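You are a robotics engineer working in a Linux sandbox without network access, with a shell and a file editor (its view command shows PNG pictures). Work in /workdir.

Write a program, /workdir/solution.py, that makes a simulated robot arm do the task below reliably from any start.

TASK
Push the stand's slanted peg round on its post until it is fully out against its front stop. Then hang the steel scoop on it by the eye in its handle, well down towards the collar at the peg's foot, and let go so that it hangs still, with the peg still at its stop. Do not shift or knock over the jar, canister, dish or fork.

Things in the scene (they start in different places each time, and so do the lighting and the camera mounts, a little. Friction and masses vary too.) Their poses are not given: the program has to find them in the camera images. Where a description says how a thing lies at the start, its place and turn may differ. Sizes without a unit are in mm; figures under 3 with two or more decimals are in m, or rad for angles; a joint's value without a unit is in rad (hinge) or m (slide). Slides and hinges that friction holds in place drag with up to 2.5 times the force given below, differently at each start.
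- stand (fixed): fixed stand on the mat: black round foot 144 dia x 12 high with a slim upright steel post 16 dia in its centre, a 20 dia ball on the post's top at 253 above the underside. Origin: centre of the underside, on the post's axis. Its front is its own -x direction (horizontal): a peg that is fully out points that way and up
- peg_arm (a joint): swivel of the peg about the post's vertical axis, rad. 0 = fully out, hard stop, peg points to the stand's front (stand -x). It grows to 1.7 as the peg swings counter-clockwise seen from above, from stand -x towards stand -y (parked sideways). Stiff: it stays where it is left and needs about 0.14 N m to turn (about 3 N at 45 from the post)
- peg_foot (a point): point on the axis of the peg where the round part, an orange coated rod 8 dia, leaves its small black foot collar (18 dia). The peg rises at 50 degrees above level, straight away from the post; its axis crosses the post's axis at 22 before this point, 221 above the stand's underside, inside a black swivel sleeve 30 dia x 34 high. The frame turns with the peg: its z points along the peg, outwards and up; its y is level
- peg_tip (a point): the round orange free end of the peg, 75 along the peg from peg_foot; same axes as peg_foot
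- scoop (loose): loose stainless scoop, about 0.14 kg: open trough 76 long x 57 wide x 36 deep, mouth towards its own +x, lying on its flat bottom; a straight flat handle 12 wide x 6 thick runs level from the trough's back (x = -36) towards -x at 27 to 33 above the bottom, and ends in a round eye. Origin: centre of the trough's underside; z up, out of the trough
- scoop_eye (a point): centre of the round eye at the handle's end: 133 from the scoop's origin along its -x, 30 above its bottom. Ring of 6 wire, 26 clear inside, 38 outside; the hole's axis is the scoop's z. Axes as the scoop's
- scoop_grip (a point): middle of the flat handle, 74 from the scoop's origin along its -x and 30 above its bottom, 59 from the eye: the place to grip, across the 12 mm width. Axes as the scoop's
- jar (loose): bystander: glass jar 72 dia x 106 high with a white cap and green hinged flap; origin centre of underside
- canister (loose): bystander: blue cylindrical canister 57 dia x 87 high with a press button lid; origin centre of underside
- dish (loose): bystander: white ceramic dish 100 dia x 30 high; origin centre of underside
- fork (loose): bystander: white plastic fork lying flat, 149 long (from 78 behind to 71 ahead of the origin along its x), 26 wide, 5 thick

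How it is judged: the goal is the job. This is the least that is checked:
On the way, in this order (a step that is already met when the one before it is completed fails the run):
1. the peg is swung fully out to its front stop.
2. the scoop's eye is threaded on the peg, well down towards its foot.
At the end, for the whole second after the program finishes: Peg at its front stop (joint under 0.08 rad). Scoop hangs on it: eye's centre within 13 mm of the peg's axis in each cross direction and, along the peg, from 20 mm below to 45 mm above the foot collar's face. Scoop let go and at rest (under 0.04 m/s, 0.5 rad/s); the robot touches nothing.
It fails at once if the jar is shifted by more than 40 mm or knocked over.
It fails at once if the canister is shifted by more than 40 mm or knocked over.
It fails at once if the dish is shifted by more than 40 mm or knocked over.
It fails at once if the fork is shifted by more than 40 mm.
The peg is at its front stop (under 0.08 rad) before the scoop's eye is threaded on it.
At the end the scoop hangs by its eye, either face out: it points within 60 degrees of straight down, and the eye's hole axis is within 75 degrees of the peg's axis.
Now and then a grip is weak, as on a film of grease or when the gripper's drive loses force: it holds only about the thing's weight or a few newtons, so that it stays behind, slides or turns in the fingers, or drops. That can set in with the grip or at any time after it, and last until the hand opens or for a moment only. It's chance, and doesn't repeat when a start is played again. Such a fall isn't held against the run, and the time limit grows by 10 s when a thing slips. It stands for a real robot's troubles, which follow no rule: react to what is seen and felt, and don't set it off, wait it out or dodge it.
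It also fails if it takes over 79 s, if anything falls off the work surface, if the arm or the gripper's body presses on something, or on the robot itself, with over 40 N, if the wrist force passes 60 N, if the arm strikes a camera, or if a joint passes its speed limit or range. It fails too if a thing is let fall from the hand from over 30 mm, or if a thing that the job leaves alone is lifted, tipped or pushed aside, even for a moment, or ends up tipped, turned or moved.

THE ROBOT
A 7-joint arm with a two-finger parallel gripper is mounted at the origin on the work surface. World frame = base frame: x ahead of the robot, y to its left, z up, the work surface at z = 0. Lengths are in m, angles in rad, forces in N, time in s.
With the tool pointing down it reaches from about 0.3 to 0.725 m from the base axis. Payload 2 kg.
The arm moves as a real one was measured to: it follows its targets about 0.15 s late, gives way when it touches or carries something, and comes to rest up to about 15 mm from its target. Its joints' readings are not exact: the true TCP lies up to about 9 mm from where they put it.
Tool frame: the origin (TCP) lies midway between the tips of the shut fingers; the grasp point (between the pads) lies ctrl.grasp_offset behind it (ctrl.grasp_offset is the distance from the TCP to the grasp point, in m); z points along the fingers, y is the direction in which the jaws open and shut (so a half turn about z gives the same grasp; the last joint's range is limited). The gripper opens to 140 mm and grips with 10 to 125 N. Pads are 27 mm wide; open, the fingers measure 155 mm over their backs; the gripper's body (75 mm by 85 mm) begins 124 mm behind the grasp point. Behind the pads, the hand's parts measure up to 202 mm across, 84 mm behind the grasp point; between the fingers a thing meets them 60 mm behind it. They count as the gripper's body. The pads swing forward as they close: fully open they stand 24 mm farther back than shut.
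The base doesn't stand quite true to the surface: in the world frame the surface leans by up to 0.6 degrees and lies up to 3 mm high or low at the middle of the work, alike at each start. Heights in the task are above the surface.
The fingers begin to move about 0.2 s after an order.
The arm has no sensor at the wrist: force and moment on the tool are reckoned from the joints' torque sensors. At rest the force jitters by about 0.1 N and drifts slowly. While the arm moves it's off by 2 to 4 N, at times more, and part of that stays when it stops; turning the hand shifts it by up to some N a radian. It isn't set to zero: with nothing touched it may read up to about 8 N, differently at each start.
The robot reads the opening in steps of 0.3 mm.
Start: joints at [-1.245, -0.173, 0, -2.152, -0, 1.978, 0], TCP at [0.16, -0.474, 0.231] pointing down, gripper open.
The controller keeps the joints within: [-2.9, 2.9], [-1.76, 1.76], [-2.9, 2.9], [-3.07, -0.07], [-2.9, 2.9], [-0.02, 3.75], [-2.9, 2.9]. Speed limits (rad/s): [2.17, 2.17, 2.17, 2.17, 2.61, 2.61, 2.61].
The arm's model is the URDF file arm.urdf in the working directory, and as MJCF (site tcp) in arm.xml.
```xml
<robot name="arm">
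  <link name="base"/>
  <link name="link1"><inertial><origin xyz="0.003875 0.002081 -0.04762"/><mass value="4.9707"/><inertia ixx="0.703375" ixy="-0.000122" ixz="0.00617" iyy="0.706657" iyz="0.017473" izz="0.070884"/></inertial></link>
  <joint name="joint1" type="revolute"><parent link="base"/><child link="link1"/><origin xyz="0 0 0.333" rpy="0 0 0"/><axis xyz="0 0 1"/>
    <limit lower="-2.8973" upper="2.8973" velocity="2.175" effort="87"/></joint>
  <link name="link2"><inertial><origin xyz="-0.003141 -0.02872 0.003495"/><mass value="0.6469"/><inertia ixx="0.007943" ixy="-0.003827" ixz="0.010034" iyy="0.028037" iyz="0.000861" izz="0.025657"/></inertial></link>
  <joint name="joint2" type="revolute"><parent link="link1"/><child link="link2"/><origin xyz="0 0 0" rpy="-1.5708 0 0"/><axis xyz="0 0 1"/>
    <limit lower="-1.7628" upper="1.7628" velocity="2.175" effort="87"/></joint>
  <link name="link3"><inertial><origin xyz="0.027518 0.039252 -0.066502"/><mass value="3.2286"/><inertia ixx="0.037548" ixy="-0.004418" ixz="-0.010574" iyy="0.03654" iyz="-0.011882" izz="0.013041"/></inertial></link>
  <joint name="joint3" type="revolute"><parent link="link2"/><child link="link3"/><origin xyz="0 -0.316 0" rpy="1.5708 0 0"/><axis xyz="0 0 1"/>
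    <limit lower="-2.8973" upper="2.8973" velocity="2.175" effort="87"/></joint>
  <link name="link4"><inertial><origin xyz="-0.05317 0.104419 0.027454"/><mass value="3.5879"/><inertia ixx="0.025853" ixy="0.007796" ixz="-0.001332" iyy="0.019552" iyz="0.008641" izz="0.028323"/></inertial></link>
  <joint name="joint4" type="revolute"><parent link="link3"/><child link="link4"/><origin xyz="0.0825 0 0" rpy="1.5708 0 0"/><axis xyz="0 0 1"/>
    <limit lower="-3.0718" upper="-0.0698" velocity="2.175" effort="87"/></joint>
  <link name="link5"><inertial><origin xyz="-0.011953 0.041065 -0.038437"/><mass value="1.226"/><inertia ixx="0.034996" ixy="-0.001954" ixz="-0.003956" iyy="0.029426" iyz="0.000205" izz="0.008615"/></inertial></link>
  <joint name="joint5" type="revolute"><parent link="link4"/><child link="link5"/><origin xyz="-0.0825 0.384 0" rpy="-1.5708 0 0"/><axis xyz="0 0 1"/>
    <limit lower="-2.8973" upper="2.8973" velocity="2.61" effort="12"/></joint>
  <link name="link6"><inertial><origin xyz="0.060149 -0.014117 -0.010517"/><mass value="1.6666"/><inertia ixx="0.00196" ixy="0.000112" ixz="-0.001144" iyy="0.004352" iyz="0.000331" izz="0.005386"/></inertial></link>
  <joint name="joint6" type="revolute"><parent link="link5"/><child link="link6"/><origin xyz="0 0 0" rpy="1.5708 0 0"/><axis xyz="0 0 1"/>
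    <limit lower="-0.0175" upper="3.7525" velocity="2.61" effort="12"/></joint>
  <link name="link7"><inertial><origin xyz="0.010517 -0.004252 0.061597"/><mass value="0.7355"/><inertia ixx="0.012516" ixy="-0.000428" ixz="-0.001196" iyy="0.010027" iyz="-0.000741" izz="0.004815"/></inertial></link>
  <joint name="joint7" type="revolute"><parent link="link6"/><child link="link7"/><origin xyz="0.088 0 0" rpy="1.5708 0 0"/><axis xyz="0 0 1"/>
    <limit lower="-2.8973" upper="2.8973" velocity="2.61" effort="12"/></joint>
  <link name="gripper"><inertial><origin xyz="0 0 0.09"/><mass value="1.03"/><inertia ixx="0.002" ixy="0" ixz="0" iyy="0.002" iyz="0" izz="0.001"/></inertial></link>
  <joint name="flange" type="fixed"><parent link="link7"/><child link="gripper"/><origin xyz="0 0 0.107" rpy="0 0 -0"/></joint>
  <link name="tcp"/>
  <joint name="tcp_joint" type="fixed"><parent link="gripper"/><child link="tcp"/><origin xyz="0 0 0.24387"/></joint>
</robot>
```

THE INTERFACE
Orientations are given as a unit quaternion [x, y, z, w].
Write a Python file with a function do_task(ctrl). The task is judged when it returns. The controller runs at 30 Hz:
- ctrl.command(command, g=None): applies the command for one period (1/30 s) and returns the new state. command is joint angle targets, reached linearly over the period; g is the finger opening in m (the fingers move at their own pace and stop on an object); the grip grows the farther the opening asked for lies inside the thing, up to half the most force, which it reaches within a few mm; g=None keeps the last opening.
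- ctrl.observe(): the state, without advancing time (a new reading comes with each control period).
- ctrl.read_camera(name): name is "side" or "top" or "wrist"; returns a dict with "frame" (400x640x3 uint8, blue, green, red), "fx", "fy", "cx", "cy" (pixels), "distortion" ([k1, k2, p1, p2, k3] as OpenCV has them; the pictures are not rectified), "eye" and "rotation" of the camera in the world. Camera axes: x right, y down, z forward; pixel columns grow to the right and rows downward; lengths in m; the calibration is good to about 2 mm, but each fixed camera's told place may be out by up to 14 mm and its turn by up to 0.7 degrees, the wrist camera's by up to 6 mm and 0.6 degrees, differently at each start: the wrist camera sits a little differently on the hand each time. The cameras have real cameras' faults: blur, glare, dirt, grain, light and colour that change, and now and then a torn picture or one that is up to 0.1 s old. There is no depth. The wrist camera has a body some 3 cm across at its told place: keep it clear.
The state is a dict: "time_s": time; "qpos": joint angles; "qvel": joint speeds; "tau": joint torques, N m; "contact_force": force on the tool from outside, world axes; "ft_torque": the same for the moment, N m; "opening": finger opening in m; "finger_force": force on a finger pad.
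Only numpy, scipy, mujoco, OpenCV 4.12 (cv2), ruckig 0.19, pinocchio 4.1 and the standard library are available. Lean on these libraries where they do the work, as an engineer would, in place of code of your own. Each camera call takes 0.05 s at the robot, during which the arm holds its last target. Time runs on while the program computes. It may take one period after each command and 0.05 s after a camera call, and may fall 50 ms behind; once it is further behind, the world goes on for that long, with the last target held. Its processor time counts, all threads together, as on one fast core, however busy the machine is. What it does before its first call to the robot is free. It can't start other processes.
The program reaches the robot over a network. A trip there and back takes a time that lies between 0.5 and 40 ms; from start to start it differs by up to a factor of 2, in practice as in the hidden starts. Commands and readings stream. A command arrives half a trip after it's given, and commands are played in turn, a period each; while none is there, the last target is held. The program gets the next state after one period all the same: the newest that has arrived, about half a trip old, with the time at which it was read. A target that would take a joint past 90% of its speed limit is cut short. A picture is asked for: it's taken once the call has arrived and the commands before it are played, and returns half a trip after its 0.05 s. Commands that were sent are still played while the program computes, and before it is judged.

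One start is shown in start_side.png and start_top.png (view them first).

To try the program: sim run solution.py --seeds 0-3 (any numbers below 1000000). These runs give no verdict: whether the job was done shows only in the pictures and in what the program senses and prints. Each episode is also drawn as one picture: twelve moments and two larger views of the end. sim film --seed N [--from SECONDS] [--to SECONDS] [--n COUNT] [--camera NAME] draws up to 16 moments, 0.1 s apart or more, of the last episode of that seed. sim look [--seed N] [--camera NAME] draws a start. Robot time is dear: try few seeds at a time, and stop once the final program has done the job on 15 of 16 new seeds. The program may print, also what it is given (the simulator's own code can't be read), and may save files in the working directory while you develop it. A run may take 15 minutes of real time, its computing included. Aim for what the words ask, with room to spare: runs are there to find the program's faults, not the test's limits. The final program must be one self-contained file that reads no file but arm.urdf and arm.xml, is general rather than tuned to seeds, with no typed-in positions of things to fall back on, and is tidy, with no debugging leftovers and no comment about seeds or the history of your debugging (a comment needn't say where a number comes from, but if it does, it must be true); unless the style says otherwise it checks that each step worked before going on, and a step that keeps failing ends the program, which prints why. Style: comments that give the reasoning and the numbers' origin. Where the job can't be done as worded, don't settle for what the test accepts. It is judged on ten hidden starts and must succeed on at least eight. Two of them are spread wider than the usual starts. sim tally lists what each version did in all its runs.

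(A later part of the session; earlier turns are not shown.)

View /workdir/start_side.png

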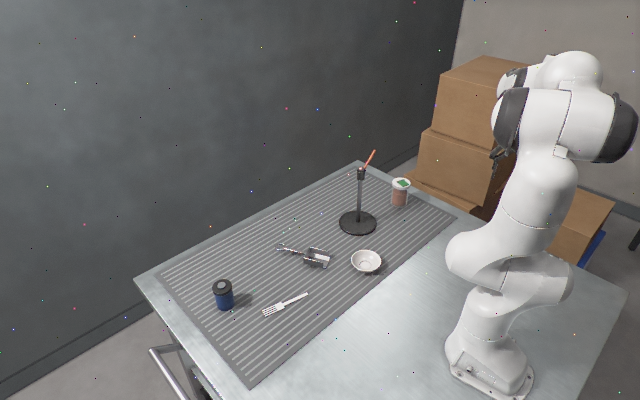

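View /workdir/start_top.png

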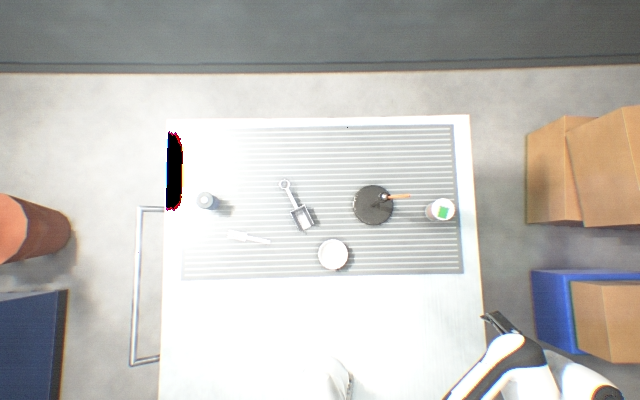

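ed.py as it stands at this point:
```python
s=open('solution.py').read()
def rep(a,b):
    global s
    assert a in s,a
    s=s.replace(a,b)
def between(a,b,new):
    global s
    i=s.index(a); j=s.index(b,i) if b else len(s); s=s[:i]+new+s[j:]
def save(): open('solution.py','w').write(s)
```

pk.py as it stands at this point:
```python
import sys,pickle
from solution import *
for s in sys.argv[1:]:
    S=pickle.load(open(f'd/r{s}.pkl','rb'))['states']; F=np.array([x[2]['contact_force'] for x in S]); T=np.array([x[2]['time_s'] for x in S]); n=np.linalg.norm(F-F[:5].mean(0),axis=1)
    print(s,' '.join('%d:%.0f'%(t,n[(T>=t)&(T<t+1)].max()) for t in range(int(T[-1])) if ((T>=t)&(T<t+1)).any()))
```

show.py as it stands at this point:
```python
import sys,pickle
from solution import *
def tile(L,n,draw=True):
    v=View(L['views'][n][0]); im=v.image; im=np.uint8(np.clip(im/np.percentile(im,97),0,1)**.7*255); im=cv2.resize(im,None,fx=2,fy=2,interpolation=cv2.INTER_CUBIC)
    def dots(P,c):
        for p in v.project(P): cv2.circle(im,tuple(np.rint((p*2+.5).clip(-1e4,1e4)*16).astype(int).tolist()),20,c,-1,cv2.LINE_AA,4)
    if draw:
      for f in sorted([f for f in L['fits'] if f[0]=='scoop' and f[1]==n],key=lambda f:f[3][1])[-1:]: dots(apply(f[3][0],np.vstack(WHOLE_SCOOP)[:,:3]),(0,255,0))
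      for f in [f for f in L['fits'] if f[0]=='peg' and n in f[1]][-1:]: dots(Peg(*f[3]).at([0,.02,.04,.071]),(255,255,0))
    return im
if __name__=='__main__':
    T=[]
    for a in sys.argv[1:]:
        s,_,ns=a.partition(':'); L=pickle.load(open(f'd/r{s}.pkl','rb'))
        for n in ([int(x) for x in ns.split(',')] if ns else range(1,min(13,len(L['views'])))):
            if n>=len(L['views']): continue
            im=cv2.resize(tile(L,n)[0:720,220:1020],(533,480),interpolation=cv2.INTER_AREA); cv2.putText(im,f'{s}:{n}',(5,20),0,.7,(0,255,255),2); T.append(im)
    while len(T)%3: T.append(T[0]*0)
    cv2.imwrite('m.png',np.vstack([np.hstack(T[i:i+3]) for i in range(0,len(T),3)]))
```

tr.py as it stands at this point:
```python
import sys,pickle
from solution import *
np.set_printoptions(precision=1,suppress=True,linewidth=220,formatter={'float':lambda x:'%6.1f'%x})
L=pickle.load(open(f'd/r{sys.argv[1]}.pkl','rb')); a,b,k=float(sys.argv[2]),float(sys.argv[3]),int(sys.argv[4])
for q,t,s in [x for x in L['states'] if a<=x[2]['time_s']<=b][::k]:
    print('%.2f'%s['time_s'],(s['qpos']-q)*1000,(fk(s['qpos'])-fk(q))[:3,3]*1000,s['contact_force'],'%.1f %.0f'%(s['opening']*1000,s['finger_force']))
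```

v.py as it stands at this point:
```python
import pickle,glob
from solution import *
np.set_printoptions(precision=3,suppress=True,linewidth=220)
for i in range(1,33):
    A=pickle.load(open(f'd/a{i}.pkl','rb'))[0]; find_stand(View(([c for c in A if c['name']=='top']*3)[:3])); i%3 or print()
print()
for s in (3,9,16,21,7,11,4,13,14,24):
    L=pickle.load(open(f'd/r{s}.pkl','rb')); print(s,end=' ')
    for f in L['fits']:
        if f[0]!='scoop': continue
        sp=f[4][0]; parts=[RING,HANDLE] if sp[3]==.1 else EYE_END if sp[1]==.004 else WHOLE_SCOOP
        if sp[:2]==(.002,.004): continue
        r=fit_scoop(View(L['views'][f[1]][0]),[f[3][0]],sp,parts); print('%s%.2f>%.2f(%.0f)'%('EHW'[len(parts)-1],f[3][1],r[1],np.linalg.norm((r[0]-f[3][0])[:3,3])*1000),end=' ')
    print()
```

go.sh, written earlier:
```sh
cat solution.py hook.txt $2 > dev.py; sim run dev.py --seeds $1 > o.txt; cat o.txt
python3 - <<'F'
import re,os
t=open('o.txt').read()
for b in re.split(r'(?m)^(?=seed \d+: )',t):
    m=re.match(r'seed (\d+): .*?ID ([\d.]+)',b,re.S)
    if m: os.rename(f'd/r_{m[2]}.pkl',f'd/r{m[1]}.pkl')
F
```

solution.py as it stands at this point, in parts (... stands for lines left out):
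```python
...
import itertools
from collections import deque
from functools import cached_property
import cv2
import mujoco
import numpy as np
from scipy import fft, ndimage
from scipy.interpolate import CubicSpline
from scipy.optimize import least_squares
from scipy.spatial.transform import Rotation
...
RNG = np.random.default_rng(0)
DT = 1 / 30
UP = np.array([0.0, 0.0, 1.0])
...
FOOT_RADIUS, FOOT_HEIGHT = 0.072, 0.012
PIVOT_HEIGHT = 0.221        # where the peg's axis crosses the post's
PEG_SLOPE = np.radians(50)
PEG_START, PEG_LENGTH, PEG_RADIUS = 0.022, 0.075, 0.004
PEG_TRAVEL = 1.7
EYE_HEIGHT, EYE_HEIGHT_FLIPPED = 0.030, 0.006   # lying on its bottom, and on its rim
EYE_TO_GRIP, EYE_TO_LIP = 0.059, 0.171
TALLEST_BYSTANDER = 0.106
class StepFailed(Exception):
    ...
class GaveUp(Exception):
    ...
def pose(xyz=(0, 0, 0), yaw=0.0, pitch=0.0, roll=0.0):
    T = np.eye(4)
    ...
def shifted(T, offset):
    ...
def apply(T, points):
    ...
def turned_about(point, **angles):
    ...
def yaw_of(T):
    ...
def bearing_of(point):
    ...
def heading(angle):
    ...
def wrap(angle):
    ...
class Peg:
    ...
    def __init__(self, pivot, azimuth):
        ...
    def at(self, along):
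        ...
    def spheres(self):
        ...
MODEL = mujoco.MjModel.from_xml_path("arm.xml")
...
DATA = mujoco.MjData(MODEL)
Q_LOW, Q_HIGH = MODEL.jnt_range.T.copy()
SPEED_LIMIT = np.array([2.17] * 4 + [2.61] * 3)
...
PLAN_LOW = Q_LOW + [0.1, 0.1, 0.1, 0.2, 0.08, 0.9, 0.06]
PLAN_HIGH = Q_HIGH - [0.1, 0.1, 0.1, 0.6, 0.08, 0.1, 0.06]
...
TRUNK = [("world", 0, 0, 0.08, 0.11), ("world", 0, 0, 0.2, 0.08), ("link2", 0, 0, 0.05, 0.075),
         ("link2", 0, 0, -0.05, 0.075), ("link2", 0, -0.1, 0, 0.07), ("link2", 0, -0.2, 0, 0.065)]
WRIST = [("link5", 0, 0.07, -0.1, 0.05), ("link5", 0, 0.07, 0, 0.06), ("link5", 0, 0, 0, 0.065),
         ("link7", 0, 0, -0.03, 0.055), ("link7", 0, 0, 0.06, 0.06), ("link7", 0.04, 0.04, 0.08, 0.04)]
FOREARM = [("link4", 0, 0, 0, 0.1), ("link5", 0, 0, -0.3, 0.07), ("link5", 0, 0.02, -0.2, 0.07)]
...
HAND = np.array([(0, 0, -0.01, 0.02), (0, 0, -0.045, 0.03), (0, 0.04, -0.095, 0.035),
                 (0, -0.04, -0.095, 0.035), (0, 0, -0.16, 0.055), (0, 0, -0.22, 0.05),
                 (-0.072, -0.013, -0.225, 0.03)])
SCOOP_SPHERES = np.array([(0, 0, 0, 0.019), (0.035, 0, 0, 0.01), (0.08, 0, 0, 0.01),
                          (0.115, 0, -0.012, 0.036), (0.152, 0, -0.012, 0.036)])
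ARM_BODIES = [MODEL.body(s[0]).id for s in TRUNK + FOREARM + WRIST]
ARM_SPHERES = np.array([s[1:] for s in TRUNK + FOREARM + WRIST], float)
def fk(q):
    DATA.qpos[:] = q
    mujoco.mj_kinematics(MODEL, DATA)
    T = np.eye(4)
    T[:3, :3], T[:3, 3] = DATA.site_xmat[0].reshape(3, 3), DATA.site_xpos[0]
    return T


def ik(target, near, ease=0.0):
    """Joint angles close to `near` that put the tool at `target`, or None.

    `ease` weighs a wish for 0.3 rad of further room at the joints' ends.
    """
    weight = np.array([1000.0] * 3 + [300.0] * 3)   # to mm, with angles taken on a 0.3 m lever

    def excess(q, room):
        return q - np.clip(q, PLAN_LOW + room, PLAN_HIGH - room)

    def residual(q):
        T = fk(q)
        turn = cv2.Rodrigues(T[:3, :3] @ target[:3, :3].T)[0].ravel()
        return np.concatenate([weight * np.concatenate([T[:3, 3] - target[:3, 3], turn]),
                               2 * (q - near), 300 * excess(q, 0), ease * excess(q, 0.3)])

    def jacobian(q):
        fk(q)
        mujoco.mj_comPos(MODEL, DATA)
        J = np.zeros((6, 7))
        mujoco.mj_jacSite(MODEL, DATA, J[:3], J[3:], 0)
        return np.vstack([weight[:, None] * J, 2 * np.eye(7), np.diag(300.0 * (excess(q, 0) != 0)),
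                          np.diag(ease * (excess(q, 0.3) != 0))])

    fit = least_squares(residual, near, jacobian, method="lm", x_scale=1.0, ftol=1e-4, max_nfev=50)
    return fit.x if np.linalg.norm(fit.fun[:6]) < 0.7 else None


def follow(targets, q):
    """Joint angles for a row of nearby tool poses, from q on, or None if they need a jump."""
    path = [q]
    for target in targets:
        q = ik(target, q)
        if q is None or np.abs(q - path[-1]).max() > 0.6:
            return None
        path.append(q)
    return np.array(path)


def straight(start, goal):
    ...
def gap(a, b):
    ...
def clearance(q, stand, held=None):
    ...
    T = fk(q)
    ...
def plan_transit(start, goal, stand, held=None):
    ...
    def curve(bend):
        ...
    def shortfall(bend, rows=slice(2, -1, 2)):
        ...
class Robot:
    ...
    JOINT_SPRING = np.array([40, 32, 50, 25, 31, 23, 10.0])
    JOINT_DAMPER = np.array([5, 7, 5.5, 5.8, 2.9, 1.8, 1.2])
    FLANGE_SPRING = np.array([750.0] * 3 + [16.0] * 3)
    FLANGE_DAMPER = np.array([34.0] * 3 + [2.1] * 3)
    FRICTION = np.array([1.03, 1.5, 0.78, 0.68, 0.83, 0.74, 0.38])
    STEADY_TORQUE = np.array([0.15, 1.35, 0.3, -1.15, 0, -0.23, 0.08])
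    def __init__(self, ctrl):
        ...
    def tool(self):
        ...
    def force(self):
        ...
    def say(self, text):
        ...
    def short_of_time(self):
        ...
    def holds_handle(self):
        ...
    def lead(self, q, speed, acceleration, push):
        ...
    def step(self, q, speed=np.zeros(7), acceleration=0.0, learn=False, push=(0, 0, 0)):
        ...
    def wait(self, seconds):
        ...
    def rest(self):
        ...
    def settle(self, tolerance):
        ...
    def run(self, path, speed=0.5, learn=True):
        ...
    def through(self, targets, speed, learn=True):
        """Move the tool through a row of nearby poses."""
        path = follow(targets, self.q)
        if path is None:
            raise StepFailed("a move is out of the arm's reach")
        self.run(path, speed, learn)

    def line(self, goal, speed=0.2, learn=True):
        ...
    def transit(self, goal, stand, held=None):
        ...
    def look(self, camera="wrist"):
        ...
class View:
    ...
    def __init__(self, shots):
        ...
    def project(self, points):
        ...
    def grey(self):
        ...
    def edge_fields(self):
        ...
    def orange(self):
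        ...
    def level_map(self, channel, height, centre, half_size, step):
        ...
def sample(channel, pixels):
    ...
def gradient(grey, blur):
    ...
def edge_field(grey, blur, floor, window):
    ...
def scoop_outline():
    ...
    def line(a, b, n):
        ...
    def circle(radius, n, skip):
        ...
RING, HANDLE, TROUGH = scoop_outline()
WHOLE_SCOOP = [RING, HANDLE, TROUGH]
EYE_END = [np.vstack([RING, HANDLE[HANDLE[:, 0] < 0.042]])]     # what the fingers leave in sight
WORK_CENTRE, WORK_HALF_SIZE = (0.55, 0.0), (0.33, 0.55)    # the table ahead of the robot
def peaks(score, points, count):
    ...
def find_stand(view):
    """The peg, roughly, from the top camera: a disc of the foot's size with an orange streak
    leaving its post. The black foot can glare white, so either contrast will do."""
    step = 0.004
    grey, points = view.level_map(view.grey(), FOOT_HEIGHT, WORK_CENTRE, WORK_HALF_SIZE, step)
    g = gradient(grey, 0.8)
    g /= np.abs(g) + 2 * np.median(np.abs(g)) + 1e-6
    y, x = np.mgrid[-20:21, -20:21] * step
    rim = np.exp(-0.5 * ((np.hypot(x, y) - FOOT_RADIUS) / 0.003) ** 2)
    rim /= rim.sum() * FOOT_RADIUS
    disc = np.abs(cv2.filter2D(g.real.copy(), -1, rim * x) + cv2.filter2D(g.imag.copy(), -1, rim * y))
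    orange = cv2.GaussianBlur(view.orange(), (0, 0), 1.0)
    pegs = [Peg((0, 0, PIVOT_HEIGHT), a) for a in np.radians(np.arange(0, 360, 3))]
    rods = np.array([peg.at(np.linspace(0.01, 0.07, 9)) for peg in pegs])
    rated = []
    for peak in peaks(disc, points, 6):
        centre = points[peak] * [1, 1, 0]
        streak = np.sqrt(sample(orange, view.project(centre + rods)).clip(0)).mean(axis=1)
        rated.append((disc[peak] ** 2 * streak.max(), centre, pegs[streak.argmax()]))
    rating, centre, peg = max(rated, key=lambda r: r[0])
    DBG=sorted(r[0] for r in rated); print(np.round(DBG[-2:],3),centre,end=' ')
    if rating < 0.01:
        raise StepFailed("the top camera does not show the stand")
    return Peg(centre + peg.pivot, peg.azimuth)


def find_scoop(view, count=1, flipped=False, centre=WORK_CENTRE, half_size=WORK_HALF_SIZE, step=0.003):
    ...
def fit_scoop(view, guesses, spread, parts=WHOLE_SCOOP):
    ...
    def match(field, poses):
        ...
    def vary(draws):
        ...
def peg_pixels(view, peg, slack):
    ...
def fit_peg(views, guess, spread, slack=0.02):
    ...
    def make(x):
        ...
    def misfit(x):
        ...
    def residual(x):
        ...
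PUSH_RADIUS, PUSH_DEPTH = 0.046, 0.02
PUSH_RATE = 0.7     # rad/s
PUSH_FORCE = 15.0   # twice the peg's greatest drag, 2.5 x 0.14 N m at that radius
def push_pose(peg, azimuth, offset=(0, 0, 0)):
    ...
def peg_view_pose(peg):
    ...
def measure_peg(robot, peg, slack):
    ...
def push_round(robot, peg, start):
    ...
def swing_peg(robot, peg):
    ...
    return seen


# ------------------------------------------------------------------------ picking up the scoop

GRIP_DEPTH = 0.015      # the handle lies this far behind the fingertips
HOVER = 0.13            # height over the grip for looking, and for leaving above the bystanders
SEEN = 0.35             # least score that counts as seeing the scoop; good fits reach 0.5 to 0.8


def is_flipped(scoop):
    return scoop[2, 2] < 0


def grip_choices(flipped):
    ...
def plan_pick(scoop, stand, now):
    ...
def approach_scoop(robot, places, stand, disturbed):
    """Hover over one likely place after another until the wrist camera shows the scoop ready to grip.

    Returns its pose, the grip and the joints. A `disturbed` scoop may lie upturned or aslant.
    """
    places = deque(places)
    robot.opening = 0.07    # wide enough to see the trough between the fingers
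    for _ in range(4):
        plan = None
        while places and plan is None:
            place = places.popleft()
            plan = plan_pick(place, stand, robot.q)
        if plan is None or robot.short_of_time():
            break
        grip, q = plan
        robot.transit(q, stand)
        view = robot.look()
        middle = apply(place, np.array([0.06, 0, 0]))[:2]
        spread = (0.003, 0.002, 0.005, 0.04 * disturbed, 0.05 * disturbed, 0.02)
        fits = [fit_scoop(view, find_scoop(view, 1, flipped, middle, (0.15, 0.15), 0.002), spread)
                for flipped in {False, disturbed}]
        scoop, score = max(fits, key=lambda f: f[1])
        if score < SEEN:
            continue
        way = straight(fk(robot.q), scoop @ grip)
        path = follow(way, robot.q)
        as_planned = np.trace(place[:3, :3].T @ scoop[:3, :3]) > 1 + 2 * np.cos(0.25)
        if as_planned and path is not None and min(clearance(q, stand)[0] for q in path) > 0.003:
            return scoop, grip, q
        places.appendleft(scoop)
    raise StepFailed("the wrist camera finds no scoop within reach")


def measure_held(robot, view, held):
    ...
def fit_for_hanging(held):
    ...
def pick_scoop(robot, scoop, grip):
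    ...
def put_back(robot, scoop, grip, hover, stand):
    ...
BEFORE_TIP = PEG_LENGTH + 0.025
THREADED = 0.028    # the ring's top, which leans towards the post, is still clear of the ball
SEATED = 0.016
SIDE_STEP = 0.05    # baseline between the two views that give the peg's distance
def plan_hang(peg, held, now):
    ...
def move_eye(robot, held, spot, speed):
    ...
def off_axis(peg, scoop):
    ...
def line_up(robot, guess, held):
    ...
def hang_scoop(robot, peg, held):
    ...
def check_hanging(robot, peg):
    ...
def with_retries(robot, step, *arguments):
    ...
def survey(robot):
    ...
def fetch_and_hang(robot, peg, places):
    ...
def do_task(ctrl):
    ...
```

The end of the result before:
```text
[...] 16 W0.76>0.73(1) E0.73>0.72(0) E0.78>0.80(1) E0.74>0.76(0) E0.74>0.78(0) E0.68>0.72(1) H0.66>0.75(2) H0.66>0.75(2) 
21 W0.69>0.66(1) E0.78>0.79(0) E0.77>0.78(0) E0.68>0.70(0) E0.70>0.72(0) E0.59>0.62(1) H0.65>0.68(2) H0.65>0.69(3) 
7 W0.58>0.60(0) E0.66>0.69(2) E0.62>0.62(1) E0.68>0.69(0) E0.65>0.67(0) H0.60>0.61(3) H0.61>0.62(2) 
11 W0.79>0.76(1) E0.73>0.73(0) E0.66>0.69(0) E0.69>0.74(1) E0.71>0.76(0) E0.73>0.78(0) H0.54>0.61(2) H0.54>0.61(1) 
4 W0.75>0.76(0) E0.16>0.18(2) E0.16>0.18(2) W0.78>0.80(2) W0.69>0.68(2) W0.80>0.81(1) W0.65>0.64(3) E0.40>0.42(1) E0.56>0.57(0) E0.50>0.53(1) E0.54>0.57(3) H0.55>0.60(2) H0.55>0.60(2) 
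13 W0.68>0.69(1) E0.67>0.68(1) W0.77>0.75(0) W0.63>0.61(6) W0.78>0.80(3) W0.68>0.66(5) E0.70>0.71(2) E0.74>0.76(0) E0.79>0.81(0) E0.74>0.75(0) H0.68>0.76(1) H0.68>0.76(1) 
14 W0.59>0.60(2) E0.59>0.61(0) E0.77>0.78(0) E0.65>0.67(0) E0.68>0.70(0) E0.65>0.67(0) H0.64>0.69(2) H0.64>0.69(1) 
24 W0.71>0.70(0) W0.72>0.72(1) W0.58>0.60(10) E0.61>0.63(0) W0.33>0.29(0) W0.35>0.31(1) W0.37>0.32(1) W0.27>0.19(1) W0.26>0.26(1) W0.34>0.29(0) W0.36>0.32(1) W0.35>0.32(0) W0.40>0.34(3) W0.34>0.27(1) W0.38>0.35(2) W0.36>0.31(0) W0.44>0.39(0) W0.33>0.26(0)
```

```bash
cd /workdir; python3 - <<'E'
from ed import *
rep('''    DBG=sorted(r[0] for r in rated); print(np.round(DBG[-2:],3),centre,end=' ')
    if rating < 0.01:''','''    if rating < 0.03:   # the stand rates 0.07 or more, other things 0.02 or less''')
rep('''        if score < SEEN:
            continue''','''        # A fallen scoop may lie in a way that fits no model; then the clutter must not pass for it.
        if score < (SEEN + 0.1 if disturbed else SEEN):
            continue''')
rep("good fits reach 0.5 to 0.8","good fits mostly reach 0.5 to 0.8")
save()
E
(cat fault.txt; echo "START,LEN,G=2.0,99,0.01186") > fA.txt; sed -i 's/(.62,.04,.21),np.radians(110),np.radians(112)/(.6,.0,.17),np.radians(100),np.radians(128)/' fC.txt
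bash go.sh 14 fA.txt; bash go.sh 24 fC.txt; python3 pk.py 14 24; python3 show.py 14:4,5,6,7,8,9 24:4,5,6,7,9,11
```

View /workdir/m.png

```text
seed 14: ran (55.89 s, 2.07 s of it while the program computed)
  peaks (forces smoothed over 0.04 s; joint_speed as a share of its limit): {'wrist_N': 24.41, 'joint_speed': 0.65}
  printed:
     10.9 s: peg swung 1.28 rad to its stop
     17.1 s: scoop lifted
     21.0 s: the scoop slipped on the way
     30.5 s: a move is out of the arm's reach
     36.4 s: the grip did not hold
     41.3 s: scoop lifted
     49.0 s: eye threaded
     52.3 s: scoop hangs still, its eye 7 mm from the collar
     54.6 s: done
    P1:[  6 -21   0] -0.122 P2:[ 0 -6  1] -0.004 s3:0.59 s4:0.60 s4:0.55 s5:0.15 s5:0.64 s6:0.15 s6:0.69 s7:0.14 s7:0.72 s8:0.62 s8:0.51 s9:0.63 s9:0.52 s11:0.62 s11:0.56 s12:0.62 s12:0.53 s13:0.83 s13:0.86 P13:[-3  9  1] 0.014 s14:0.75 s14:0.75 P14:[-6  7  4] 0.021 s15:0.79 s15:0.79 s16:0.62 s17:0.63 P17:[0 0 0] 0.023
    ID 471.5641
seed 14 drawn, picture: /workdir/pics/film_51_14.png
1 run
seed 24: stopped at 20.42 s: the arm or the gripper's body pressed on something with over 40 N (arm wrist2 on jar_c2) (20.42 s, 0.47 s of it while the program computed)
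  peaks (forces smoothed over 0.04 s; joint_speed as a share of its limit): {'wrist_N': 23.89, 'joint_speed': 0.65}
  printed:
      9.9 s: peg swung 0.83 rad to its stop
     17.8 s: scoop lifted
    P1:[  5 -24   1] -0.133 P2:[0 5 0] 0.020 s3:0.70 s4:0.60 s4:0.51
    ID 459.8158
seed 24 drawn, picture: /workdir/pics/film_52_24.png
1 run
14 0:4 1:4 2:4 3:4 4:3 5:7 6:7 7:19 8:24 9:5 10:4 11:4 12:5 13:4 14:4 15:3 16:6 17:3 18:6 19:6 20:6 21:4 22:5 23:4 24:5 25:4 26:5 27:4 28:3 29:4 30:4 31:4 32:3 33:4 34:4 35:4 36:5 37:3 38:3 39:2 40:6 41:4 42:6 43:5 44:6 45:4 46:4 47:3 48:4 49:3 50:2 51:4 52:2 53:2
24 0:6 1:8 2:5 3:4 4:6 5:7 6:16 7:24 8:4 9:5 10:4 11:4 12:5 13:4 14:5 15:4 16:4 17:8 18:6 19:5
```

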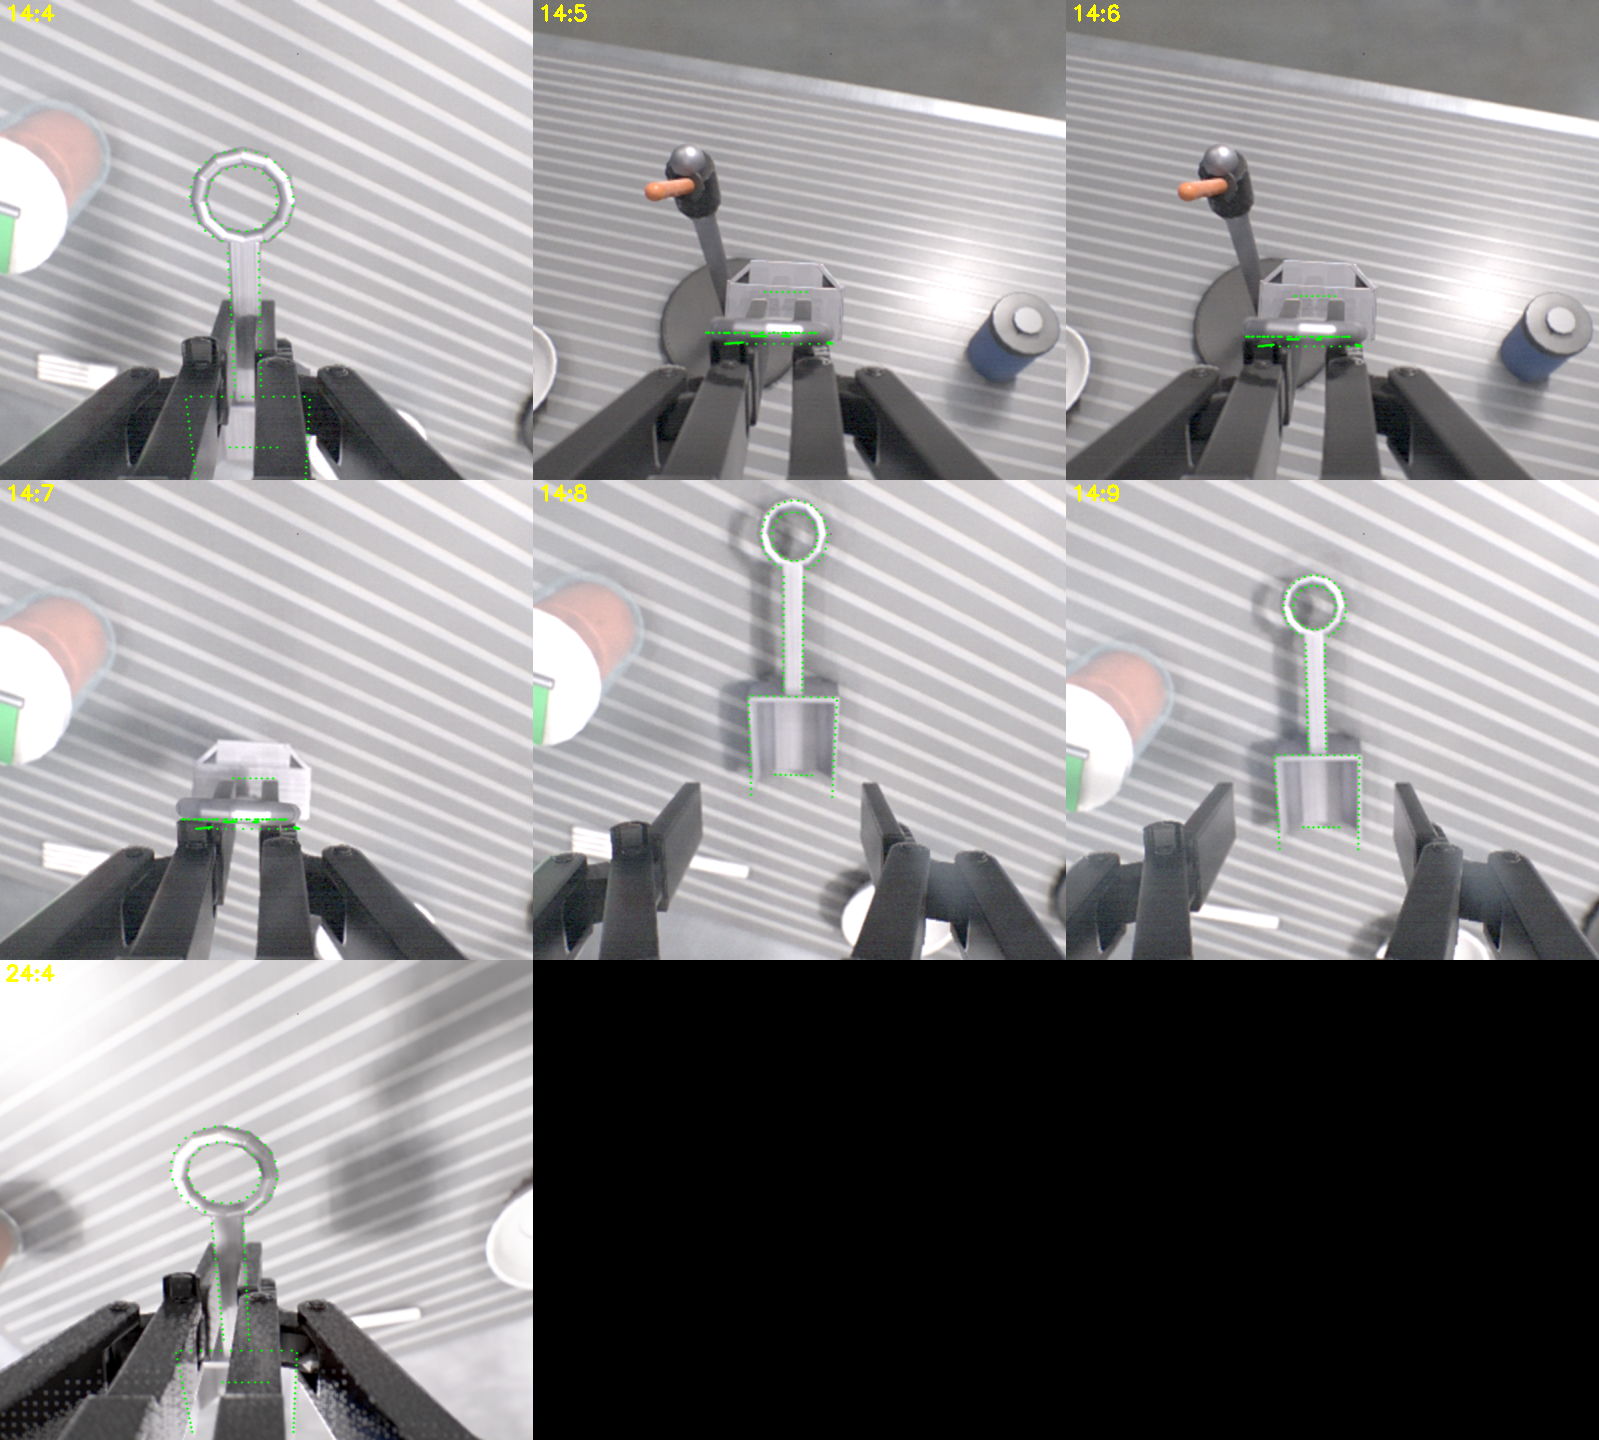

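```bash
cd /workdir; python3 tr.py 14 33.5 36.4 4 | cut -c1-6,64-; python3 - <<'E'
from ed import *
rep('''def ik(target, near, ease=0.0):
    """Joint angles close to `near` that put the tool at `target`, or None.
''','''def ik(target, near, ease=0.0, tolerance=0.7):
    """Joint angles close to `near` that put the tool within `tolerance` (mm) of `target`, or None.
''')
rep('< 0.7 else None','< tolerance else None')
rep('def follow(targets, q):','def follow(targets, q, tolerance=0.7):')
rep('q = ik(target, q)\n','q = ik(target, q, tolerance=tolerance)\n')
rep('''        """Move the tool through a row of nearby poses."""
        path = follow(targets, self.q)''','''        """Move the tool through a row of nearby poses. A move may use more of the joints' room
        than a plan, so that small corrections to a plan stay possible."""
        path = follow(targets, self.q, tolerance=2.5, give=0.03)''')
rep('def follow(targets, q, tolerance=0.7):','def follow(targets, q, **options):')
rep('q = ik(target, q, tolerance=tolerance)\n','q = ik(target, q, **options)\n')
rep('ease=0.0, tolerance=0.7):','ease=0.0, tolerance=0.7, give=0.0):')
rep('''    `ease` weighs a wish for 0.3 rad of further room at the joints' ends.
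''','''    `ease` weighs a wish for 0.3 rad of further room at the joints' ends; `give` widens their range.
''')
rep('excess(q, 0)','excess(q, -give)')
rep('tolerance=2.5, give=0.03','tolerance=2.0, give=0.025')
save()
E
cat > v.py <<'E'
from solution import *
np.set_printoptions(precision=2,suppress=True)
peg=Peg((.70,-.075,.221),np.pi); held=np.linalg.inv(grip_choices(False)[3])
T=pose((.52,-.22,.23),np.radians(90),np.radians(125))@np.linalg.inv(held)
Q=[ik(T,np.array([a,.3,b,-2,c,2,d]),5) for a in (0,.6) for b in(-.5,.5) for c in(-1.5,1.5) for d in(-1.5,1.5)]
for q in Q:
    if q is not None: print(q,np.array(clearance(q,peg.spheres())),DATA.xpos[5],DATA.xpos[4])
E
python3 v.py
```

```text
33.51 3   -0.5    4.9] [   0.5    0.4    0.1] 40.1 0
33.64 3   -0.1   10.9] [   1.3    1.7    1.4] 40.1 0
33.77 1   -0.1    9.5] [  -0.3    0.2    0.3] 40.1 0
33.91 1   -0.2    2.2] [   0.5    0.8    0.4] 40.1 0
34.04 2   -0.2   -0.6] [  -0.3    0.8    2.2] 40.1 0
34.17 2   -0.3   -0.6] [  -0.5    0.8    2.2] 40.1 0
34.31 2   -0.3   -0.6] [  -0.1    1.5    1.4] 40.1 0
34.44 2   -0.2   -0.6] [   1.2    1.2    1.8] 15.7 0
34.58 1   -0.3   -0.6] [   0.7    1.0    2.2] 9.1 63
34.71 1   -0.3   -0.6] [   1.0    0.5    0.7] 9.4 59
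34.84 1   -0.3   -0.6] [   1.8    0.5    0.1] 10.6 29
34.98 1   -0.3   -0.6] [   1.8    0.6    0.1] 10.6 29
35.11 1   -0.3   -0.6] [   1.6    0.3    0.2] 26.9 0
35.24 1   -0.3   -0.6] [   1.2    0.6    0.3] 40.1 0
35.38 1   -0.4   -1.0] [   1.5    0.5    0.3] 40.1 0
35.51 4   -0.1   -8.5] [   0.5    1.0   -1.3] 40.1 0
35.64 7    0.2  -19.6] [   2.6    1.5   -2.8] 40.1 0
35.77 9    0.3  -25.7] [   0.5    1.3   -3.0] 40.1 0
35.91 8    0.7  -24.0] [   0.9    1.5   -1.2] 40.1 0
36.04 6    0.9  -16.0] [   0.4    2.5    0.2] 40.1 0
36.17 5    0.8   -5.8] [   1.1    2.4    0.1] 40.1 0
36.31 3    0.9   -0.8] [   0.8    1.2   -0.9] 40.1 0
[ 0.47  0.7  -0.3  -2.09 -1.38  1.51 -0.33] [0.11 0.06] [0.47 0.09 0.2 ] [0.25 0.1  0.52]
[ 0.39  0.69 -0.21 -2.09 -1.42  1.46 -0.33] [0.11 0.06] [0.47 0.09 0.2 ] [0.25 0.08 0.53]
[ 1.38  1.54 -1.19 -2.19 -0.37  2.29 -0.87] [0.11 0.06] [0.44 0.08 0.17] [0.14 0.3  0.31]
[ 0.07  0.68  0.13 -2.08 -1.55  1.29 -0.31] [0.11 0.06] [0.47 0.09 0.2 ] [0.26 0.03 0.53]
[ 0.06  0.68  0.14 -2.08 -1.55  1.28 -0.31] [0.11 0.06] [0.47 0.09 0.2 ] [0.26 0.03 0.53]
[ 0.64  0.75 -0.47 -2.09 -1.3   1.61 -0.35] [0.11 0.06] [0.47 0.09 0.2 ] [0.24 0.13 0.52]
[ 0.69  0.76 -0.53 -2.09 -1.28  1.64 -0.36] [0.11 0.06] [0.47 0.09 0.2 ] [0.23 0.14 0.51]
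[ 0.56  0.72 -0.4  -2.09 -1.34  1.56 -0.34] [0.11 0.06] [0.47 0.09 0.2 ] [0.24 0.12 0.52]
[ 1.39  1.57 -1.2  -2.19 -0.33  2.3  -0.9 ] [0.11 0.05] [0.43 0.08 0.17] [0.13 0.3  0.3 ]
[ 0.29  0.68 -0.11 -2.08 -1.46  1.41 -0.32] [0.11 0.06] [0.47 0.09 0.2 ] [0.25 0.07 0.53]
[-2.01 -1.1   2.15 -2.14 -0.91  2.03 -0.53] [0.11 0.06] [0.46 0.09 0.19] [0.19 0.25 0.44]
[ 0.71  0.77 -0.55 -2.1  -1.26  1.66 -0.36] [0.11 0.06] [0.47 0.09 0.2 ] [0.23 0.14 0.51]
```

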